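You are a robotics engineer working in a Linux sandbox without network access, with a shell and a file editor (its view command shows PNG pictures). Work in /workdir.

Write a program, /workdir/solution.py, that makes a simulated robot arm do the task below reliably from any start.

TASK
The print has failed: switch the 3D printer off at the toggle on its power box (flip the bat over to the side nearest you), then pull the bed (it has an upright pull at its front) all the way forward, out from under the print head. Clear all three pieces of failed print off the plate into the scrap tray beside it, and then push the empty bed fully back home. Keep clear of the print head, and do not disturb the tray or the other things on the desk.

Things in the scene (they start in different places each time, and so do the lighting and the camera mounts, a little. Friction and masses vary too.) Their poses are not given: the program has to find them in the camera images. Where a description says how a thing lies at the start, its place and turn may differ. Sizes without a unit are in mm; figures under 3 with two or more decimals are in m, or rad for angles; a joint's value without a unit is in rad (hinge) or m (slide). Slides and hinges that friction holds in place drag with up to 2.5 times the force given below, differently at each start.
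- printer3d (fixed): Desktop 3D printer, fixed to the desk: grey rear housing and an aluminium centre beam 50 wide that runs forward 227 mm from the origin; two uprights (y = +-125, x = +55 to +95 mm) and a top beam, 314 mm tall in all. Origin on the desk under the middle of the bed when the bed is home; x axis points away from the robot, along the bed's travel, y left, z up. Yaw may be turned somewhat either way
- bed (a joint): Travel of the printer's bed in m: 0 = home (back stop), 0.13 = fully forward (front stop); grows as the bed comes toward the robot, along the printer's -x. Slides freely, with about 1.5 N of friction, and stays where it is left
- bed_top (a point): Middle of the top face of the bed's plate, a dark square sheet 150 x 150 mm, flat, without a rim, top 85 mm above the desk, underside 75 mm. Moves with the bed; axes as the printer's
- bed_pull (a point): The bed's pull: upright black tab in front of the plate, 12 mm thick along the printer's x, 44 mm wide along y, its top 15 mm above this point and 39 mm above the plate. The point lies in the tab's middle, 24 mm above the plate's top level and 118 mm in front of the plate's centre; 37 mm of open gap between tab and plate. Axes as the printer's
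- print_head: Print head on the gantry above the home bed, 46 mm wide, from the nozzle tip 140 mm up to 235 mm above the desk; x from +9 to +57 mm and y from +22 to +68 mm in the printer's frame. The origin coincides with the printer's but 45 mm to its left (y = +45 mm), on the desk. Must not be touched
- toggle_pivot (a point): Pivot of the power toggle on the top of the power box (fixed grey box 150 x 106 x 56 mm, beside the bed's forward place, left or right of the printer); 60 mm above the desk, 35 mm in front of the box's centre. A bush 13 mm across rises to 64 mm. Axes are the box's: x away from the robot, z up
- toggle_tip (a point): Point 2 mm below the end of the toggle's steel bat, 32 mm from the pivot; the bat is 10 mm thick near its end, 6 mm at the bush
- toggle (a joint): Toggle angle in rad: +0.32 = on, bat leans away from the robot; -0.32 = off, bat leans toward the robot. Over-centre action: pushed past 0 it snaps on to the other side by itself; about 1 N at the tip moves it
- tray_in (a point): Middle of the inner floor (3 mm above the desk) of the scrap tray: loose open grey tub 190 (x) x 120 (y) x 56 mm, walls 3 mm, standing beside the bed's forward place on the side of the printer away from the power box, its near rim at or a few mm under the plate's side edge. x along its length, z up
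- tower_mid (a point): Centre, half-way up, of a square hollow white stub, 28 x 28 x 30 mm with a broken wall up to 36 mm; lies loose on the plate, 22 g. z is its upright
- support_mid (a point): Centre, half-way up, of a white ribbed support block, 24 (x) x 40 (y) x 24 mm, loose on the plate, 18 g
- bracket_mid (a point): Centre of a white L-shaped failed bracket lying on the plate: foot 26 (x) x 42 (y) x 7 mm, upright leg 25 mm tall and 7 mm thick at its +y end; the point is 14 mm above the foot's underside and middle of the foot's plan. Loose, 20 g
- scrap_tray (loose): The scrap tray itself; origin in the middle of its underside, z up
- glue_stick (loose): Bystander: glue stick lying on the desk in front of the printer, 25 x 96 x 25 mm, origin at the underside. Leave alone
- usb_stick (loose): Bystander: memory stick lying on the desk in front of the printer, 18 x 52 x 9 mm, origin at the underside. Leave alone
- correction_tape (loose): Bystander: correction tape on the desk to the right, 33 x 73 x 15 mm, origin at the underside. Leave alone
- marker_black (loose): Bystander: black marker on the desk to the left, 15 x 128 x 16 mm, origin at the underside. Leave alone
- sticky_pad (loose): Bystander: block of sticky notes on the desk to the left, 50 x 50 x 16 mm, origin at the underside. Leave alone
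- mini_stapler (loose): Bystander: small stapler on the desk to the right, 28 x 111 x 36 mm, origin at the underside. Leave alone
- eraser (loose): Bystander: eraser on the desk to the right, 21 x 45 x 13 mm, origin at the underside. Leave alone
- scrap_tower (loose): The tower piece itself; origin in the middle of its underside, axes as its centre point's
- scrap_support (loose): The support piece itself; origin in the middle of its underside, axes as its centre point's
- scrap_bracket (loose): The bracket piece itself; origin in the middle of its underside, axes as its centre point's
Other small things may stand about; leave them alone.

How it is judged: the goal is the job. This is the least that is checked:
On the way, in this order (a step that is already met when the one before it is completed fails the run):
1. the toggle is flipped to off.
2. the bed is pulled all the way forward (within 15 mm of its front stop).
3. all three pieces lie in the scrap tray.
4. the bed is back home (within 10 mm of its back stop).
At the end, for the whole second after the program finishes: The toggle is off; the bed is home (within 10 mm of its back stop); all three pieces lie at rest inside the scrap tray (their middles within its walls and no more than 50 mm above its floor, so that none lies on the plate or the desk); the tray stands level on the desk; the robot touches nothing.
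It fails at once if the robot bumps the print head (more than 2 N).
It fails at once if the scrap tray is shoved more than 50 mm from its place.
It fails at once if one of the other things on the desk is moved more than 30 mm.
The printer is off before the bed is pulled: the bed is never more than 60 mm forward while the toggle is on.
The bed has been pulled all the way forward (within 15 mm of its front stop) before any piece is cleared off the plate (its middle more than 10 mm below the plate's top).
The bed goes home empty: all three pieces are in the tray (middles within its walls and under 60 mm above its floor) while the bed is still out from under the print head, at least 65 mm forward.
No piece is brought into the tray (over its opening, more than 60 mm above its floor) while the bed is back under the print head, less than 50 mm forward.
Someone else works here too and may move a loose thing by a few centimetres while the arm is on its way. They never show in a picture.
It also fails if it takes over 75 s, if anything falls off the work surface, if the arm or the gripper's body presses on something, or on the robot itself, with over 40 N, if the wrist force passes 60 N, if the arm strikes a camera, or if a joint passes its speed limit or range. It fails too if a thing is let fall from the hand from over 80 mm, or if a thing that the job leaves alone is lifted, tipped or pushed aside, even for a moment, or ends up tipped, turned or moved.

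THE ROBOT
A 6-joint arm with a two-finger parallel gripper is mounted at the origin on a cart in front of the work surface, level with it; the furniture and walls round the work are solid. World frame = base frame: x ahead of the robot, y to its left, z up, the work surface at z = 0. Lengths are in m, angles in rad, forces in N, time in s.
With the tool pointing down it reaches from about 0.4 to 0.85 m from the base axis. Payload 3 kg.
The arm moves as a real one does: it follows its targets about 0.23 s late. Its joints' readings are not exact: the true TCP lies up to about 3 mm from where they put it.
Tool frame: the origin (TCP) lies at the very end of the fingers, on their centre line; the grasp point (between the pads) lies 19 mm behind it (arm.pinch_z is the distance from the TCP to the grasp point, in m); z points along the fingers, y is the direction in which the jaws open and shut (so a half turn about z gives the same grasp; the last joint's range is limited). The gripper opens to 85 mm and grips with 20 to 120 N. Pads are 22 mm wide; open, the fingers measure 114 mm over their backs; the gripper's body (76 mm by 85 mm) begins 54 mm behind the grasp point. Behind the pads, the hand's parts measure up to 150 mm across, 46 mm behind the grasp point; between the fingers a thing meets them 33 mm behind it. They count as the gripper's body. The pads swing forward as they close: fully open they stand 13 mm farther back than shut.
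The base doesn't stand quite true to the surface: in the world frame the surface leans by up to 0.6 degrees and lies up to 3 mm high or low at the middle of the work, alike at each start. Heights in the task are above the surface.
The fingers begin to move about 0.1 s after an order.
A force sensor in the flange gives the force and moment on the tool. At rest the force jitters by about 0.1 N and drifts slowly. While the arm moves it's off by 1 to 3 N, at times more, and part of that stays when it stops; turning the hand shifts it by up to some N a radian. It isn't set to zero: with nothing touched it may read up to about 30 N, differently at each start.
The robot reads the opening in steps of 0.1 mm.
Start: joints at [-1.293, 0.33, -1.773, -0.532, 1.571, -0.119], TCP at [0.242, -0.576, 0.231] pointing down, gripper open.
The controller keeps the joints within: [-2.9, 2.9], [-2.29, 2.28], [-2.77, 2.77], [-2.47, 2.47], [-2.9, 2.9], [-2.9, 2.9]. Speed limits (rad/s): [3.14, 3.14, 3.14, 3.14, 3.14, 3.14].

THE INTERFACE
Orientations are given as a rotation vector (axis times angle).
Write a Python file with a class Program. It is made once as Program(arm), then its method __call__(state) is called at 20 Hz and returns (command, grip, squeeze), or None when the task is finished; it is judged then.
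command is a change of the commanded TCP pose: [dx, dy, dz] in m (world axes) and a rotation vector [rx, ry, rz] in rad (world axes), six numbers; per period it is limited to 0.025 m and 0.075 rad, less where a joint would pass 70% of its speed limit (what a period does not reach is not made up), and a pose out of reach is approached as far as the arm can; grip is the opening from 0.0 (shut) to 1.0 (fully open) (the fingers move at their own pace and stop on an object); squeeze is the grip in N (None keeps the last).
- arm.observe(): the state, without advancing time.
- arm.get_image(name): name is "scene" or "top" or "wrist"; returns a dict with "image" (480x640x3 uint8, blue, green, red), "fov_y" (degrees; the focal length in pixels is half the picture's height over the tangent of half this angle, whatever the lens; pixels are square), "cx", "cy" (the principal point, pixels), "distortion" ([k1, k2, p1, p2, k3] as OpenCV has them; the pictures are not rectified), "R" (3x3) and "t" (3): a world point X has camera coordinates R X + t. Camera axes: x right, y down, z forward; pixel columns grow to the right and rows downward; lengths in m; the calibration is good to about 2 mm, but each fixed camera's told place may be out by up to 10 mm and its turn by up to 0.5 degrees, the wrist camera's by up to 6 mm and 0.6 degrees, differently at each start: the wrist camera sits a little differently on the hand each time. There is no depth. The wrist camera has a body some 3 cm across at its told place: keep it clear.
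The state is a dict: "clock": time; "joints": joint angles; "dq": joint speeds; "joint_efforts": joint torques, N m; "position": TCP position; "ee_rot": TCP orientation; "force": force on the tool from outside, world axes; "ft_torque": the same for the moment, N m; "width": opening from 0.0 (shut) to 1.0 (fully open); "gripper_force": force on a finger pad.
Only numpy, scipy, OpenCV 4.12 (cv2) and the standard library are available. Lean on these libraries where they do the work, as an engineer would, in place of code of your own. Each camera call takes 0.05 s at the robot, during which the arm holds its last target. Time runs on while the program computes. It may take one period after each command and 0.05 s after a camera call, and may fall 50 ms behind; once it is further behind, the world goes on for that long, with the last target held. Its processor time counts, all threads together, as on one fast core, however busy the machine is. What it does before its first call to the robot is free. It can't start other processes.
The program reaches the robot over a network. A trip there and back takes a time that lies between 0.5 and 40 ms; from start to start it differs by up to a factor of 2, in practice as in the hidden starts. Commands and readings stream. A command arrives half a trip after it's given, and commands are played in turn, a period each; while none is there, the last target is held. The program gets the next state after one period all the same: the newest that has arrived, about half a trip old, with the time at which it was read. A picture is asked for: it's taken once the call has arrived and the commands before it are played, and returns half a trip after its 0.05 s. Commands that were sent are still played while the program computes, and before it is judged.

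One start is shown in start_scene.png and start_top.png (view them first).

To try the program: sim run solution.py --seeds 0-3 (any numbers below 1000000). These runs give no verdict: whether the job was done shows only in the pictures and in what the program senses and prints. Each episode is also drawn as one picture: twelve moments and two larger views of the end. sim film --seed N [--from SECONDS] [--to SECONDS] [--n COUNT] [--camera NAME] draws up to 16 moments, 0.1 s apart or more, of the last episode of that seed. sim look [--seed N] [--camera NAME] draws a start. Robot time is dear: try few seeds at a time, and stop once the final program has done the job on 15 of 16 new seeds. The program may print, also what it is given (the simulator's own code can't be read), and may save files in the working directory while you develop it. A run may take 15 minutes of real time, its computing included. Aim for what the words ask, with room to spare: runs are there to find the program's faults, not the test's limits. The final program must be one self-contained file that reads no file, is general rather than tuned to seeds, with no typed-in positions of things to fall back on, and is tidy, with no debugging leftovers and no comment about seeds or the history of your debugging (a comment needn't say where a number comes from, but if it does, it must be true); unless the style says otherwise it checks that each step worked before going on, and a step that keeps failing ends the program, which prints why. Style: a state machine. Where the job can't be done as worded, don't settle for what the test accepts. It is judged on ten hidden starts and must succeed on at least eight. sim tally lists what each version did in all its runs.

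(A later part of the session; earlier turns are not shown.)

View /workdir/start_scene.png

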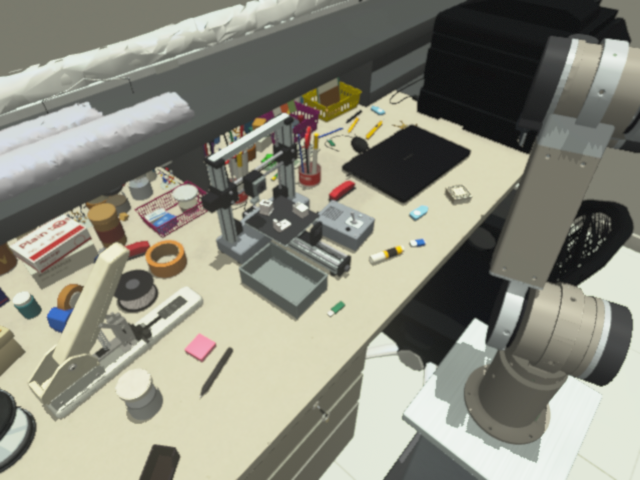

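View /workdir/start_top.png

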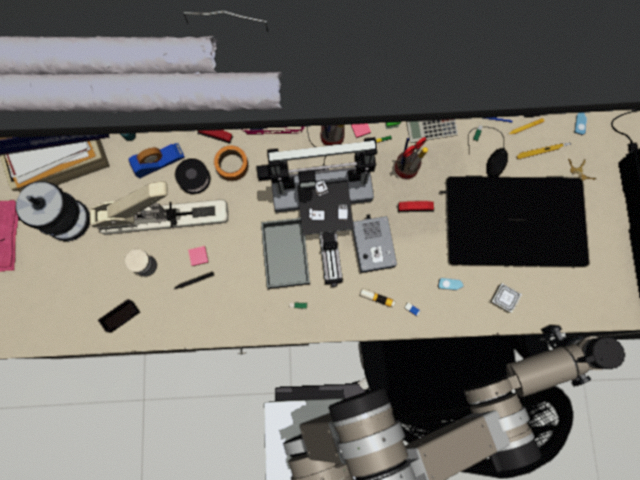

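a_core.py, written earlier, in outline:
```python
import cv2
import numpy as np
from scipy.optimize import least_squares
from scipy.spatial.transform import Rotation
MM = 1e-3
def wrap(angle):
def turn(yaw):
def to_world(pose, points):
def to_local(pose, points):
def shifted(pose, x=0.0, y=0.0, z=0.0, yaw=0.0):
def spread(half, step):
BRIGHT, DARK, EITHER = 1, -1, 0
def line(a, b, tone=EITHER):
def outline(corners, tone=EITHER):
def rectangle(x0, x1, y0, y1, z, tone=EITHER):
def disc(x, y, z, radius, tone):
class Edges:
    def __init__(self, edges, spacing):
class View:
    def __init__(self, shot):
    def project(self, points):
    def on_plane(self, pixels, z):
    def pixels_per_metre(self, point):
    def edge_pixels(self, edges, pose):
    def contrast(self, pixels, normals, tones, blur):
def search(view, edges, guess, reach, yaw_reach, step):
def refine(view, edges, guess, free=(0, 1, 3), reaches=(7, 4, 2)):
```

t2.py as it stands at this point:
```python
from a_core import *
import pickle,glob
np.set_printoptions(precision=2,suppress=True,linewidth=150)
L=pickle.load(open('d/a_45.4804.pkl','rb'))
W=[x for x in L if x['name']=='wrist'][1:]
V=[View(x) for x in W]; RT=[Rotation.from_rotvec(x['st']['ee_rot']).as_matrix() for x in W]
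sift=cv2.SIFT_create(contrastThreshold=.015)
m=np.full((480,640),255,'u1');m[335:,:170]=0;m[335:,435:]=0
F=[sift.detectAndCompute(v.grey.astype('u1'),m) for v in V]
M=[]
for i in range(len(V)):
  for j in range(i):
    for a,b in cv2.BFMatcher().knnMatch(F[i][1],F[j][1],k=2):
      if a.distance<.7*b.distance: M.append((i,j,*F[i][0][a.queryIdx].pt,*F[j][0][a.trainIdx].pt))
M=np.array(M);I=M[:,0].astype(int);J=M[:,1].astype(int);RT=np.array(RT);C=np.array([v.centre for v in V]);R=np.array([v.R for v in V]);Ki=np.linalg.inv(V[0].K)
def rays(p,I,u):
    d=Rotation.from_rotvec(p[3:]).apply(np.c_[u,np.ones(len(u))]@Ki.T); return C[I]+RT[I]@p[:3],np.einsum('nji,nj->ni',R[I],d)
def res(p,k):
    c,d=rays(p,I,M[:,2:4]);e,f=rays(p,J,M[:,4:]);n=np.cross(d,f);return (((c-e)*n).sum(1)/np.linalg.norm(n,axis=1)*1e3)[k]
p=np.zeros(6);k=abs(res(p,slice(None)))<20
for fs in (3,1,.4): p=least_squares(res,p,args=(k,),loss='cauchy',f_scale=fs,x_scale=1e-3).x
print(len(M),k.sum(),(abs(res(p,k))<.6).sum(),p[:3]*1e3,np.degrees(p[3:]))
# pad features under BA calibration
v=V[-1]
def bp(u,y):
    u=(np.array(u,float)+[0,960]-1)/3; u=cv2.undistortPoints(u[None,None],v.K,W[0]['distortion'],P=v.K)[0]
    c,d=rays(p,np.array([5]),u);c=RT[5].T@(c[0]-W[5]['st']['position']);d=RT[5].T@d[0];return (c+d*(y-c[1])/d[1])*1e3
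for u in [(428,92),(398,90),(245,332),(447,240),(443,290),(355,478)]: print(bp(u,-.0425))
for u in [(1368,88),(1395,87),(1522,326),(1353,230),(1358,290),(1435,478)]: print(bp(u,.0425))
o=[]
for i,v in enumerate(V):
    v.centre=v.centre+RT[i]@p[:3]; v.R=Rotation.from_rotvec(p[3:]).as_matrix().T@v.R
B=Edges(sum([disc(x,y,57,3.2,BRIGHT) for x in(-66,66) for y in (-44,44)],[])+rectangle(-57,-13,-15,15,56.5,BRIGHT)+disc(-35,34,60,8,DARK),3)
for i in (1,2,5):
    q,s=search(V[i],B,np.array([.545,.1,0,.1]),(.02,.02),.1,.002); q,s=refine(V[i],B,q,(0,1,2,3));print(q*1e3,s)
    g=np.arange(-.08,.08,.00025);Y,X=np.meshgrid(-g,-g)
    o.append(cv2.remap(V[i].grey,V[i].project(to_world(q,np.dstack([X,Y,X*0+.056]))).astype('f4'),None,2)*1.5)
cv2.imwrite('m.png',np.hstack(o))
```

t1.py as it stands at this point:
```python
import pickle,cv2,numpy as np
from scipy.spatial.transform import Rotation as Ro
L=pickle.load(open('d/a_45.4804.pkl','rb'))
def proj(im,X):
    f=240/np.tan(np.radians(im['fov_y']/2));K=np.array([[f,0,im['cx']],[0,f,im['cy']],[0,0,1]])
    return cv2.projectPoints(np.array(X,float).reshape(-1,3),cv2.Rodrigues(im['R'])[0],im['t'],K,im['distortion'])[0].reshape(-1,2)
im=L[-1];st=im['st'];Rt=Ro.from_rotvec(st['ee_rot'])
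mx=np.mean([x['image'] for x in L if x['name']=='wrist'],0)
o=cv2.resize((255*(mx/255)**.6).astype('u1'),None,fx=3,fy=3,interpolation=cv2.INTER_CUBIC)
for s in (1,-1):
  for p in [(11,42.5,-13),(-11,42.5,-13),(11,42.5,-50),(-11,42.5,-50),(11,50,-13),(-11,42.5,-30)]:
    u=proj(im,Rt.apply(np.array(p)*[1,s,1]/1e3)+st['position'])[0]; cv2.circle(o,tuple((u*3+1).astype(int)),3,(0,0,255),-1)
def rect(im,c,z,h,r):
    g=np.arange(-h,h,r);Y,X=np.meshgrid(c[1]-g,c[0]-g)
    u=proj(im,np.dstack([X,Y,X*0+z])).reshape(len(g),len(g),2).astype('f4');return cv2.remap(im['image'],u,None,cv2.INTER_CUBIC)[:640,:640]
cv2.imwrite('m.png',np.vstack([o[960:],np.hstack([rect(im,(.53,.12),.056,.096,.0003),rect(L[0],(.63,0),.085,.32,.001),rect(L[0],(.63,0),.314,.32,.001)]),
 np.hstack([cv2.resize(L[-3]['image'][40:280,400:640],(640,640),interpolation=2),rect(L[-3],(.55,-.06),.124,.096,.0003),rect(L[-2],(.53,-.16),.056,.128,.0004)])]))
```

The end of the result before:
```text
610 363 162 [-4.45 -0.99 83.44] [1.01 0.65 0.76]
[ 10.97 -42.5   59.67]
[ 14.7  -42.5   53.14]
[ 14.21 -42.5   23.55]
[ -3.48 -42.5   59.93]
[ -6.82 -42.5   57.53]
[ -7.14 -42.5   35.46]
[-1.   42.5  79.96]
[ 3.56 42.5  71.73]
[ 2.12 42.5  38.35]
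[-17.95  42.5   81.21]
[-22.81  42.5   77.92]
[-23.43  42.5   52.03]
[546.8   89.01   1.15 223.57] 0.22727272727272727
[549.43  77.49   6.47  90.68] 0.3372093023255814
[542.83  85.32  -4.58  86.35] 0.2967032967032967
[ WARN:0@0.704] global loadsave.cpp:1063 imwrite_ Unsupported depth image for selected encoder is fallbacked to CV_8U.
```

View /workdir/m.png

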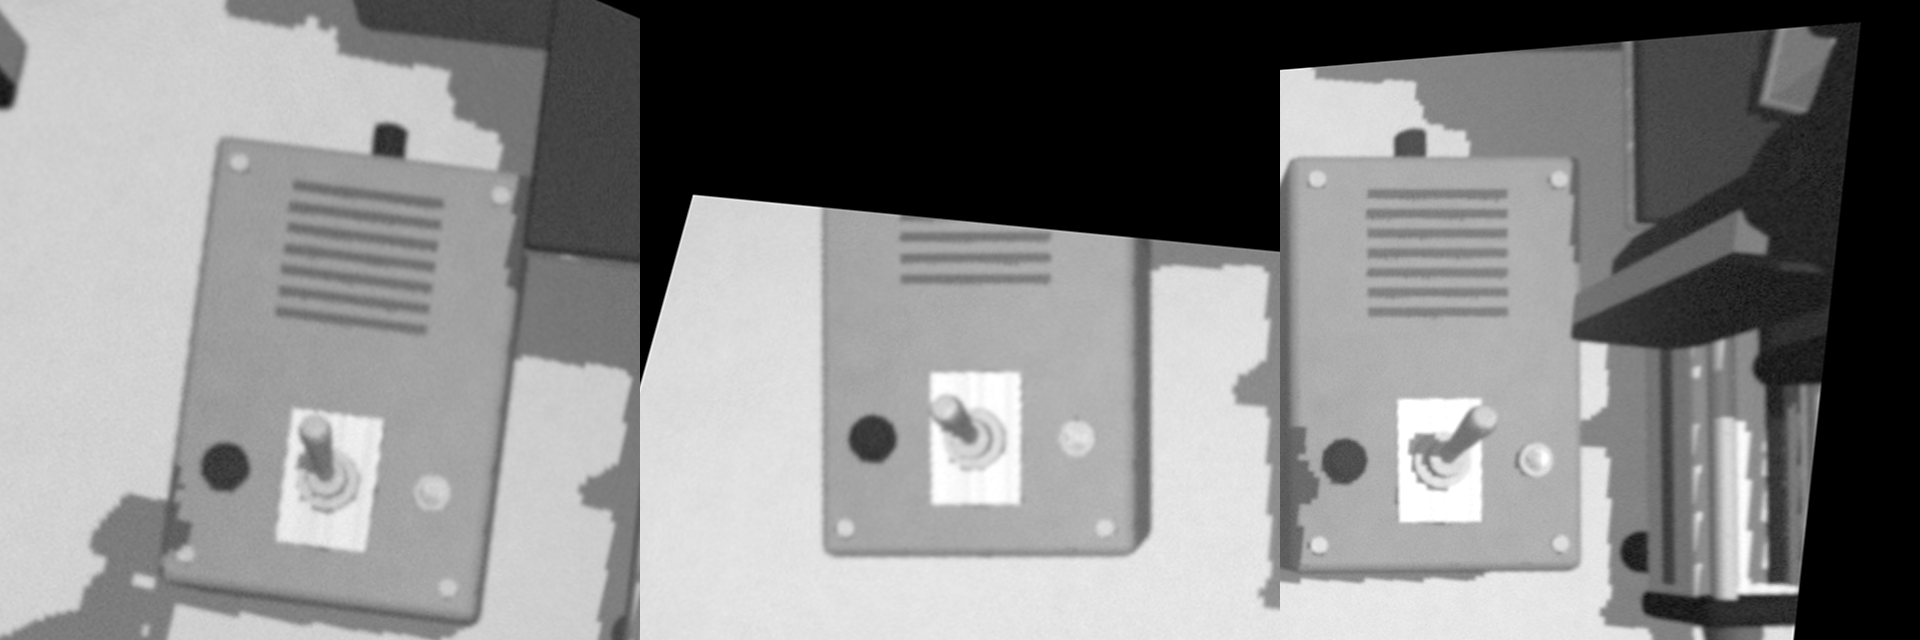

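```bash
cd /workdir; cat > b_models.py <<'E'


# ---------------------------------------------------------------- the wrist camera's mount

def pad_edges():
    """The edges of the open pads' dark inner faces, in the tool frame."""
    edges = []
    for side in (1, -1):
        y, tone = 42.6 * side, DARK * side
        edges += line((11, y, -48), (11, y, -22), -tone)
        edges += line((6, y, -13.3), (-6, y, -13.3), -tone) * 2
        edges += line((-11, y, -20), (-11, y, -42), -tone)
        edges += line((11, y + 1.5 * side, -17), (11, y + 5 * side, -17))
    return Edges(edges, 1)


PADS = pad_edges()


def find_mount_error(view, position, rotation):
    """How far the wrist camera sits from its told place, in the tool frame, and the share of pad edges found."""
    view.R, view.centre = view.R @ rotation, rotation.T @ (view.centre - position)
    starts = [search(view, PADS, np.array([0, 0, z, 0]), (8 * MM, 8 * MM), 0, 0.7 * MM)
              for z in spread(8 * MM, MM)]
    pads, share = refine(view, PADS, max(starts, key=lambda s: s[1])[0], free=(0, 1, 2), reaches=(4, 2))
    return -pads[:3], share
E
python3 - <<'E'
s=open('t2.py').read()
s=s.replace("import pickle,glob","import pickle,glob\nexec(open('b_models.py').read())")
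s=s.replace("sift=cv2","""for x in W: print('pad',*[np.array(a)*k for a,k in zip(find_mount_error(View(x),x['st']['position'],Rotation.from_rotvec(x['st']['ee_rot']).as_matrix()),(1e3,1))])
v=View(W[-1]);v.grey=np.mean([u.grey for u in V],0);E,s=find_mount_error(v,W[-1]['st']['position'],RT[-1]);print(E*1e3,s)
O=cv2.cvtColor(cv2.resize(v.grey*1.8,None,fx=3,fy=3,interpolation=2),cv2.COLOR_GRAY2BGR)
for u in v.project(PADS.points-E): cv2.circle(O,tuple((u*3+1).astype(int)),1,(0,0,255),-1)
sift=cv2""")
s=s.replace("RT[I]@p[:3]","RT[I]@np.r_[p[:2],E[2]]").replace("print(len(M)","p[2]=E[2];print(len(M)").replace("np.hstack(o))","np.vstack([O[960:],cv2.cvtColor(np.hstack(o),cv2.COLOR_GRAY2BGR)]))")
open('t2.py','w').write(s)
E
python3 t2.py
```

View /workdir/m.png

```text
pad [-1.88  7.66  7.23] 0.5072463768115942
pad [ 5.3  -5.48  7.93] 0.2916666666666667
pad [ 4.71 -5.03 -6.16] 0.3
pad [-7.92  3.11  8.72] 0.36486486486486486
pad [ 5.31 -5.54  6.57] 0.3064516129032258
pad [ 5.41 -5.46  4.41] 0.33070866141732286
[ 5.41 -5.43  4.9 ] 0.31496062992125984
610 363 157 [-4.34 -0.99  4.9 ] [1.01 0.66 0.76]
[ 11.06 -42.5  -18.83]
[ 14.79 -42.5  -25.36]
[ 14.3  -42.5  -54.97]
[ -3.39 -42.5  -18.57]
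[ -6.74 -42.5  -20.98]
[ -7.05 -42.5  -43.06]
[-0.87 42.5   1.37]
[ 3.69 42.5  -6.85]
[  2.24  42.5  -40.22]
[-17.82  42.5    2.63]
[-22.68  42.5   -0.67]
[-23.31  42.5  -26.54]
[552.57  98.53 -13.23  89.78] 0.9272727272727272
[550.2   99.72 -13.9   92.86] 0.9534883720930233
[550.45  93.37  -9.92  88.94] 0.8454545454545455
[ WARN:0@0.983] global loadsave.cpp:1063 imwrite_ Unsupported depth image for selected encoder is fallbacked to CV_8U.
```

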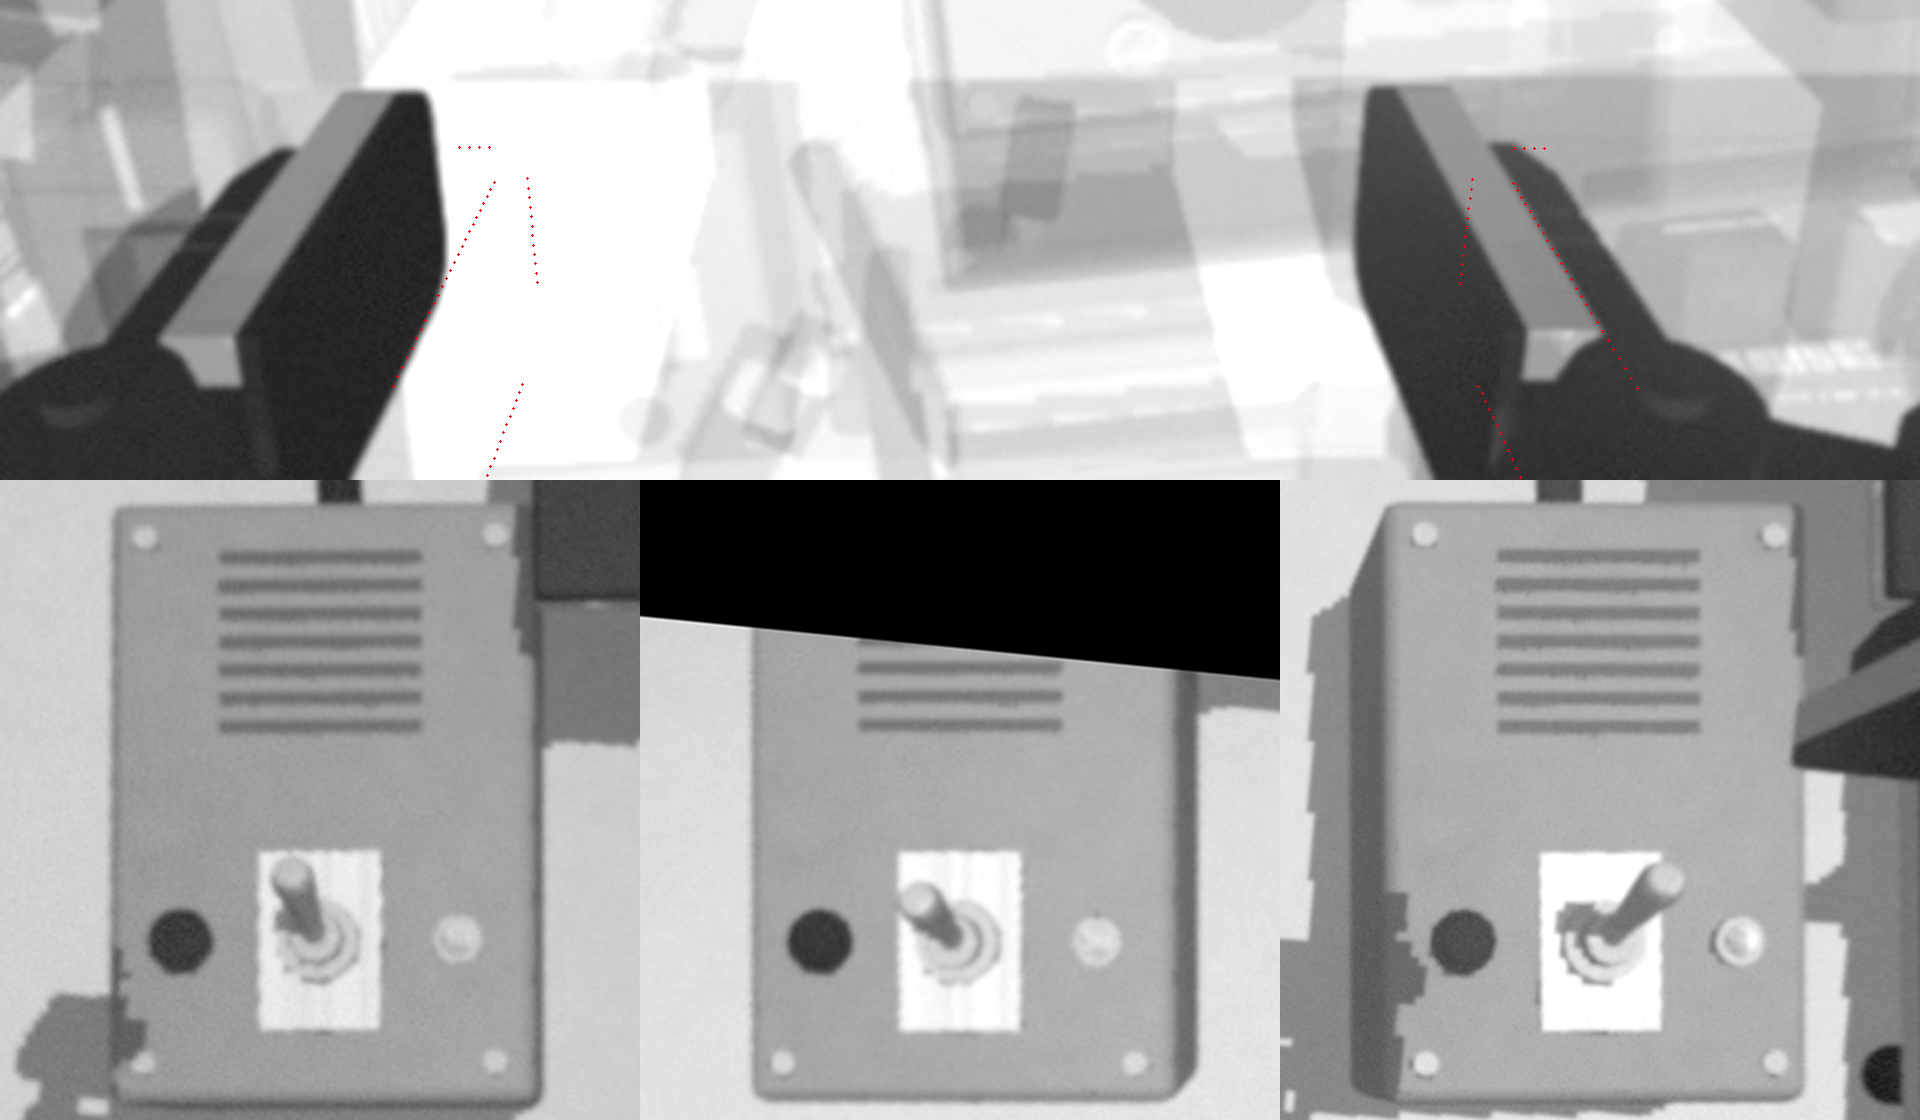

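```bash
cd /workdir; sed -i 's/, -tone)/, tone)/' b_models.py
cat >> b_models.py <<'E'


# ---------------------------------------------------------------- printer, power box and tray

PLATE_TOP, PLATE_HALF, BED_TRAVEL = 85 * MM, 75 * MM, 130 * MM
PULL_X, PULL_THICKNESS = -118 * MM, 12 * MM
PIVOT, BAT_LEAN = np.array([-35, 0, 60]) * MM, 0.32
TRAY_FLOOR, TRAY_INSIDE = 3 * MM, np.array([92, 57]) * MM

PLATE_OUTLINE = (line((70, 75, 85), (-72, 75, 85), DARK) + line((-72, -75, 85), (70, -75, 85), DARK)
                 + line((-75, 72, 85), (-75, 24, 85), DARK) + line((-75, -24, 85), (-75, -72, 85), DARK)
                 + line((75, -72, 85), (75, 72, 85), DARK))
SWITCH_MARKS = rectangle(-57, -13, -15, 15, 56.5, BRIGHT) + disc(-35, 34, 60, 8, DARK)

PRINTER_FROM_AFAR = Edges(PLATE_OUTLINE + rectangle(65, 85, -135, 135, 314, BRIGHT), 14)
BOX_FROM_AFAR = Edges(rectangle(-75, 75, -53, 53, 56) + SWITCH_MARKS * 2, 12)
BED = Edges(PLATE_OUTLINE, 4)
BOX = Edges(SWITCH_MARKS
            + [e for x in (-65, 65) for y in (-43, 43) for e in disc(x, y, 57, 3.1, BRIGHT)]
            + [e for x in range(18, 61, 7) for e in rectangle(x - 1.5, x + 1.5, -25, 25, 56.3, DARK)], 8)
TRAY = Edges(rectangle(-95, 95, -60, 60, 56) + rectangle(-92, 92, -57, 57, 56, DARK), 10)


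def find_layout(top):
    """Rough poses of the printer, the power box and the tray, from the top camera; None if they don't show."""
    workspace = np.array([0.68, 0, 0, 0])
    printer, _ = search(top, PRINTER_FROM_AFAR, workspace, (0.16, 0.28), 0.4, 8 * MM)
    printer, score = search(top, PRINTER_FROM_AFAR, printer, (10 * MM, 10 * MM), 0.06, 2 * MM)
    if score < 0.45:
        return None
    sides = []
    for side in (1, -1):
        box = search(top, BOX_FROM_AFAR, shifted(printer, -BED_TRAVEL, 0.135 * side), (0.05, 0.035), 0.15, 3 * MM)
        tray = search(top, TRAY, shifted(printer, -BED_TRAVEL, -0.135 * side), (0.04, 0.02), 0.1, 3 * MM)
        sides.append((box[1] + tray[1], box[0], tray[0]))
    _, box, tray = max(sides, key=lambda s: s[0])
    DBG('layout', score, [s[0] for s in sides])
    return printer, box, tray
E
cat > t3.py <<'E'
from a_core import *
import pickle,glob,time
DBG=lambda *a:print(*[np.round(x,2) if not isinstance(x,str) else x for x in a],end=' ')
exec(open('b_models.py').read())
np.set_printoptions(precision=2,suppress=True,linewidth=150)
L=pickle.load(open('d/a_45.4804.pkl','rb'))
W=[x for x in L if x['name']=='wrist'][1:]
V=[View(x) for x in W]; RT=[Rotation.from_rotvec(x['st']['ee_rot']).as_matrix() for x in W]
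for x,r in zip(W,RT):
    t=time.process_time();E,s=find_mount_error(View(x),x['st']['position'],r);print(E*1e3,s,time.process_time()-t)
for v,r in zip(V,RT): v.centre=v.centre+r@E
for i in (1,2,5):
    q,s=search(V[i],BOX,np.array([.545,.1,0,.1]),(.02,.02),.1,.002); q,s=refine(V[i],BOX,q,(0,1,2,3));print(q*1e3,s)
o=[]
for f in sorted(glob.glob('d/t_*')):
    a,w=pickle.load(open(f,'rb'));t=time.process_time();v=View(a);p,b,tr=find_layout(v);t=time.process_time()-t
    E,s=find_mount_error(View(w),w['st']['position'],Rotation.from_rotvec(w['st']['ee_rot']).as_matrix())
    print(p,(to_local(p,b[:3])[:2]*1e3).round(),round(b[3]-p[3],2),(to_local(p,tr[:3])[:2]*1e3).round(),round(tr[3]-p[3],2),round(t,2),E*1e3,round(s,2))
    O=cv2.cvtColor(cv2.resize(v.grey.astype('u1'),None,fx=2,fy=2),cv2.COLOR_GRAY2BGR)
    for e,q in((PRINTER_FROM_AFAR,p),(BOX_FROM_AFAR,b),(TRAY,tr)):
        for u in v.project(to_world(q,e.points)): cv2.circle(O,tuple((u*2+1).astype(int)),1,(0,0,255),-1)
    o.append(O[220:640,420:880])
cv2.imwrite('m.png',np.vstack([np.hstack(o[k:k+4]) for k in range(0,16,4)]))
E
python3 t3.py
```

View /workdir/m.png

```text
[-0.16  3.8   1.78] 0.636986301369863 0.06309765000000012
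[-0.09  3.86  1.71] 0.636986301369863 0.06304246899999999
[-0.69  3.48  3.16] 0.5902777777777778 0.060810017999999966
[0.03 4.05 1.52] 0.6575342465753424 0.06179735799999997
[0.05 3.88 1.8 ] 0.6575342465753424 0.0609084740000001
[-0.    3.88  1.75] 0.589041095890411 0.061858508999999895
[551.78 100.4   -2.62 101.93] 0.9887640449438202
[547.31  98.78  -2.77  99.29] 0.989010989010989
[551.37  95.09  -3.16 105.3 ] 0.9382022471910112
layout 0.62 [1.4  0.89] [ 0.69 -0.    0.    0.08] [-133.  129.] 0.05 [-130. -135.] 0.03 0.22 [-0.58  3.49  2.89] 0.48
layout 0.68 [1.21 0.75] [0.65 0.06 0.   0.1 ] [-124.  132.] 0.0 [-127. -138.] 0.03 0.19 [-2.87 -2.18  8.13] 0.46
layout 0.63 [1.3  0.75] [ 0.67 -0.05  0.   -0.06] [-124.  132.] 0.05 [-133. -135.] 0.0 0.19 [-2.74  1.3   2.55] 0.51
layout 0.67 [0.79 1.2 ] [ 0.66  0.03  0.   -0.06] [-118. -135.] -0.05 [-118.  132.] 0.0 0.19 [-2.75 -3.03  6.36] 0.44
layout 0.63 [1.22 0.77] [0.64 0.04 0.   0.04] [-124.  135.] -0.05 [-139. -135.] -0.03 0.18 [-3.32 -0.59  5.73] 0.39
layout 0.56 [1.29 0.79] [ 0.66  0.05  0.   -0.1 ] [-136.  132.] 0.05 [-133. -135.] 0.0 0.18 [ 0.7   3.21 -0.4 ] 0.45
layout 0.54 [0.93 1.32] [ 0.7  -0.02  0.   -0.12] [-130. -138.] 0.0 [-136.  129.] 0.03 0.17 [-4.07  4.92  5.05] 0.54
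layout 0.51 [0.31 0.47] [ 0.52 -0.12  0.   -0.14] [-166. -135.] 0.16 [-151.  150.] 0.03 0.18 [ 1.6  -0.87 -7.82] 0.44
layout 0.7 [1.26 0.74] [ 0.64 -0.06  0.   -0.1 ] [-121.  132.] 0.0 [-133. -141.] 0.03 0.17 [-4.83  0.1   6.71] 0.42
layout 0.64 [0.99 1.51] [0.63 0.02 0.   0.06] [-133. -135.] 0.05 [-136.  126.] 0.03 0.17 [-6.74 -1.54  1.39] 0.46
layout 0.73 [0.88 1.37] [ 0.63 -0.05  0.   -0.12] [-136. -132.] 0.0 [-121.  132.] 0.0 0.18 [ 1.91 -1.8  -5.57] 0.4
layout 0.63 [0.9  1.29] [ 0.69 -0.05  0.    0.04] [-121. -138.] 0.0 [-139.  126.] 0.0 0.18 [-1.5   1.95  1.72] 0.52
layout 0.51 [0.64 0.83] [ 0.77 -0.06  0.   -0.06] [-91. -99.] -0.16 [-91. 156.] 0.0 0.19 [-2.86 -2.54  5.38] 0.43
layout 0.47 [1.34 0.66] [ 0.65 -0.04  0.    0.  ] [-82. 141.] -0.16 [-124. -117.] -0.1 0.19 [-3.83 -0.48 -1.59] 0.39
layout 0.59 [1.39 0.88] [ 0.67  0.02  0.   -0.02] [-124.  129.] 0.1 [-139. -138.] 0.0 0.19 [-0.34 -1.73 -2.52] 0.36
layout 0.73 [0.95 1.3 ] [0.68 0.01 0.   0.08] [-139. -138.] 0.0 [-124.  132.] 0.0 0.19 [ 0.25 -2.31 -4.05] 0.43
```

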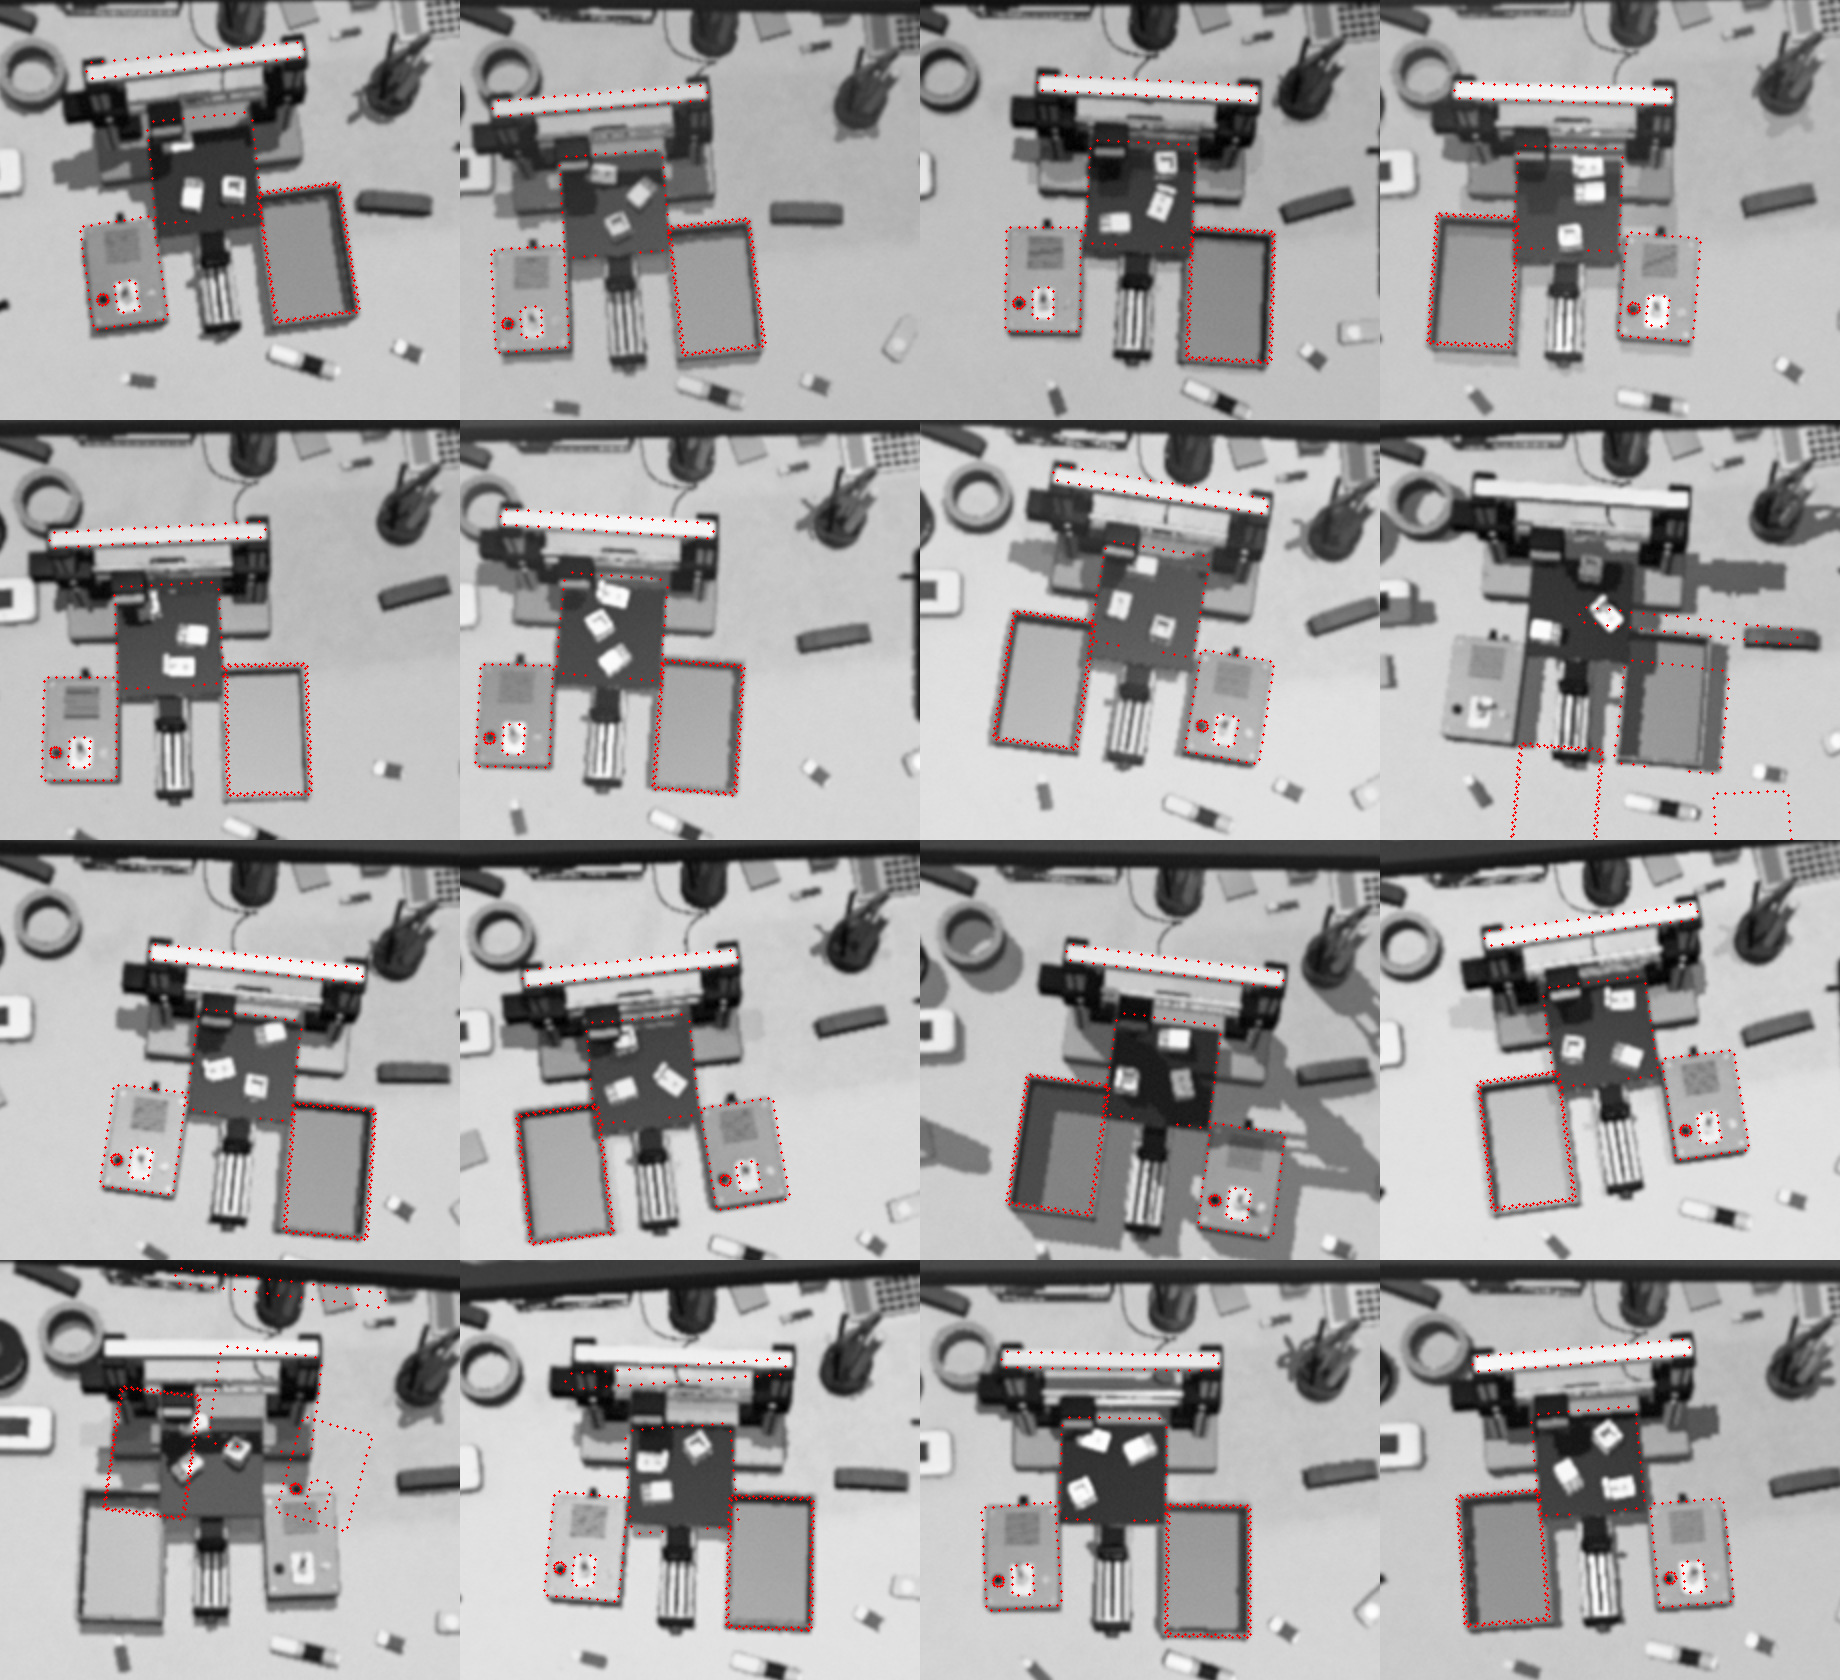

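```bash
cd /workdir; cat > t4.py <<'E'
from a_core import *
import pickle,glob,time
exec(open('b_models.py').read())
np.set_printoptions(precision=3,suppress=True,linewidth=150)
L=pickle.load(open('d/a_45.4804.pkl','rb'))
W=[x for x in L if x['name']=='wrist'][1:]
v=View(W[-1]);v.grey=np.mean([View(u).grey for u in W],0);E,s=find_mount_error(v,W[-1]['st']['position'],Rotation.from_rotvec(W[-1]['st']['ee_rot']).as_matrix())
q,s=refine(v,PADS,np.r_[-E,0],(0,1,2,3));print(q*1e3,s)
O=cv2.cvtColor(cv2.resize(v.grey*1.8,None,fx=3,fy=3,interpolation=2),cv2.COLOR_GRAY2BGR)
for u in v.project(to_world(q,PADS.points)): cv2.circle(O,tuple((u*3+1.5).astype(int)),1,(0,0,255),-1)
M=Edges(rectangle(65,85,-137,137,314,BRIGHT),8)
acc={z:[] for z in(.045,.085,.314)}
for f in sorted(glob.glob('d/t_*')):
    a,w=pickle.load(open(f,'rb'));v=View(a)
    p,_=search(v,M,np.array([.66,0,0,0]),(.05,.08),.2,.003);p,s=refine(v,M,p,reaches=(2,2));print(p,s)
    g=np.arange(-320,320)*.0007;Y,X=np.meshgrid(-g,-g-.06)
    for z in acc: acc[z].append(cv2.remap(v.grey,v.project(to_world(p,np.dstack([X,Y,X*0+z]))).astype('f4'),None,2))
cv2.imwrite('m.png',np.vstack([O[960:],cv2.cvtColor(np.hstack([np.mean(a,0) for a in acc.values()]),cv2.COLOR_GRAY2BGR)]))
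E
python3 t4.py
```

View /workdir/m.png

```text
[  0.702  -3.93   -1.647 -31.916] 0.7945205479452054
[ 0.686 -0.008  0.     0.104] 0.9166666666666666
[0.651 0.065 0.    0.113] 0.9722222222222222
[ 0.666 -0.05   0.    -0.063] 0.9861111111111112
[ 0.666  0.029  0.    -0.056] 0.9583333333333334
[0.639 0.046 0.    0.02 ] 0.9583333333333334
[ 0.659  0.051  0.    -0.088] 0.9305555555555556
[ 0.696 -0.019  0.    -0.108] 0.7777777777777778
[ 0.701  0.001  0.    -0.1  ] 0.9305555555555556
[ 0.637 -0.063  0.    -0.085] 0.9305555555555556
[0.63  0.026 0.    0.073] 0.9583333333333334
[ 0.631 -0.057  0.    -0.115] 0.9305555555555556
[ 0.686 -0.055  0.     0.064] 0.875
[0.686 0.013 0.    0.058] 0.9583333333333334
[ 0.673 -0.038  0.    -0.109] 0.8333333333333334
[ 0.671  0.023  0.    -0.021] 0.9305555555555556
[0.68  0.004 0.    0.081] 0.9305555555555556
[ WARN:0@2.244] global loadsave.cpp:1063 imwrite_ Unsupported depth image for selected encoder is fallbacked to CV_8U.
```

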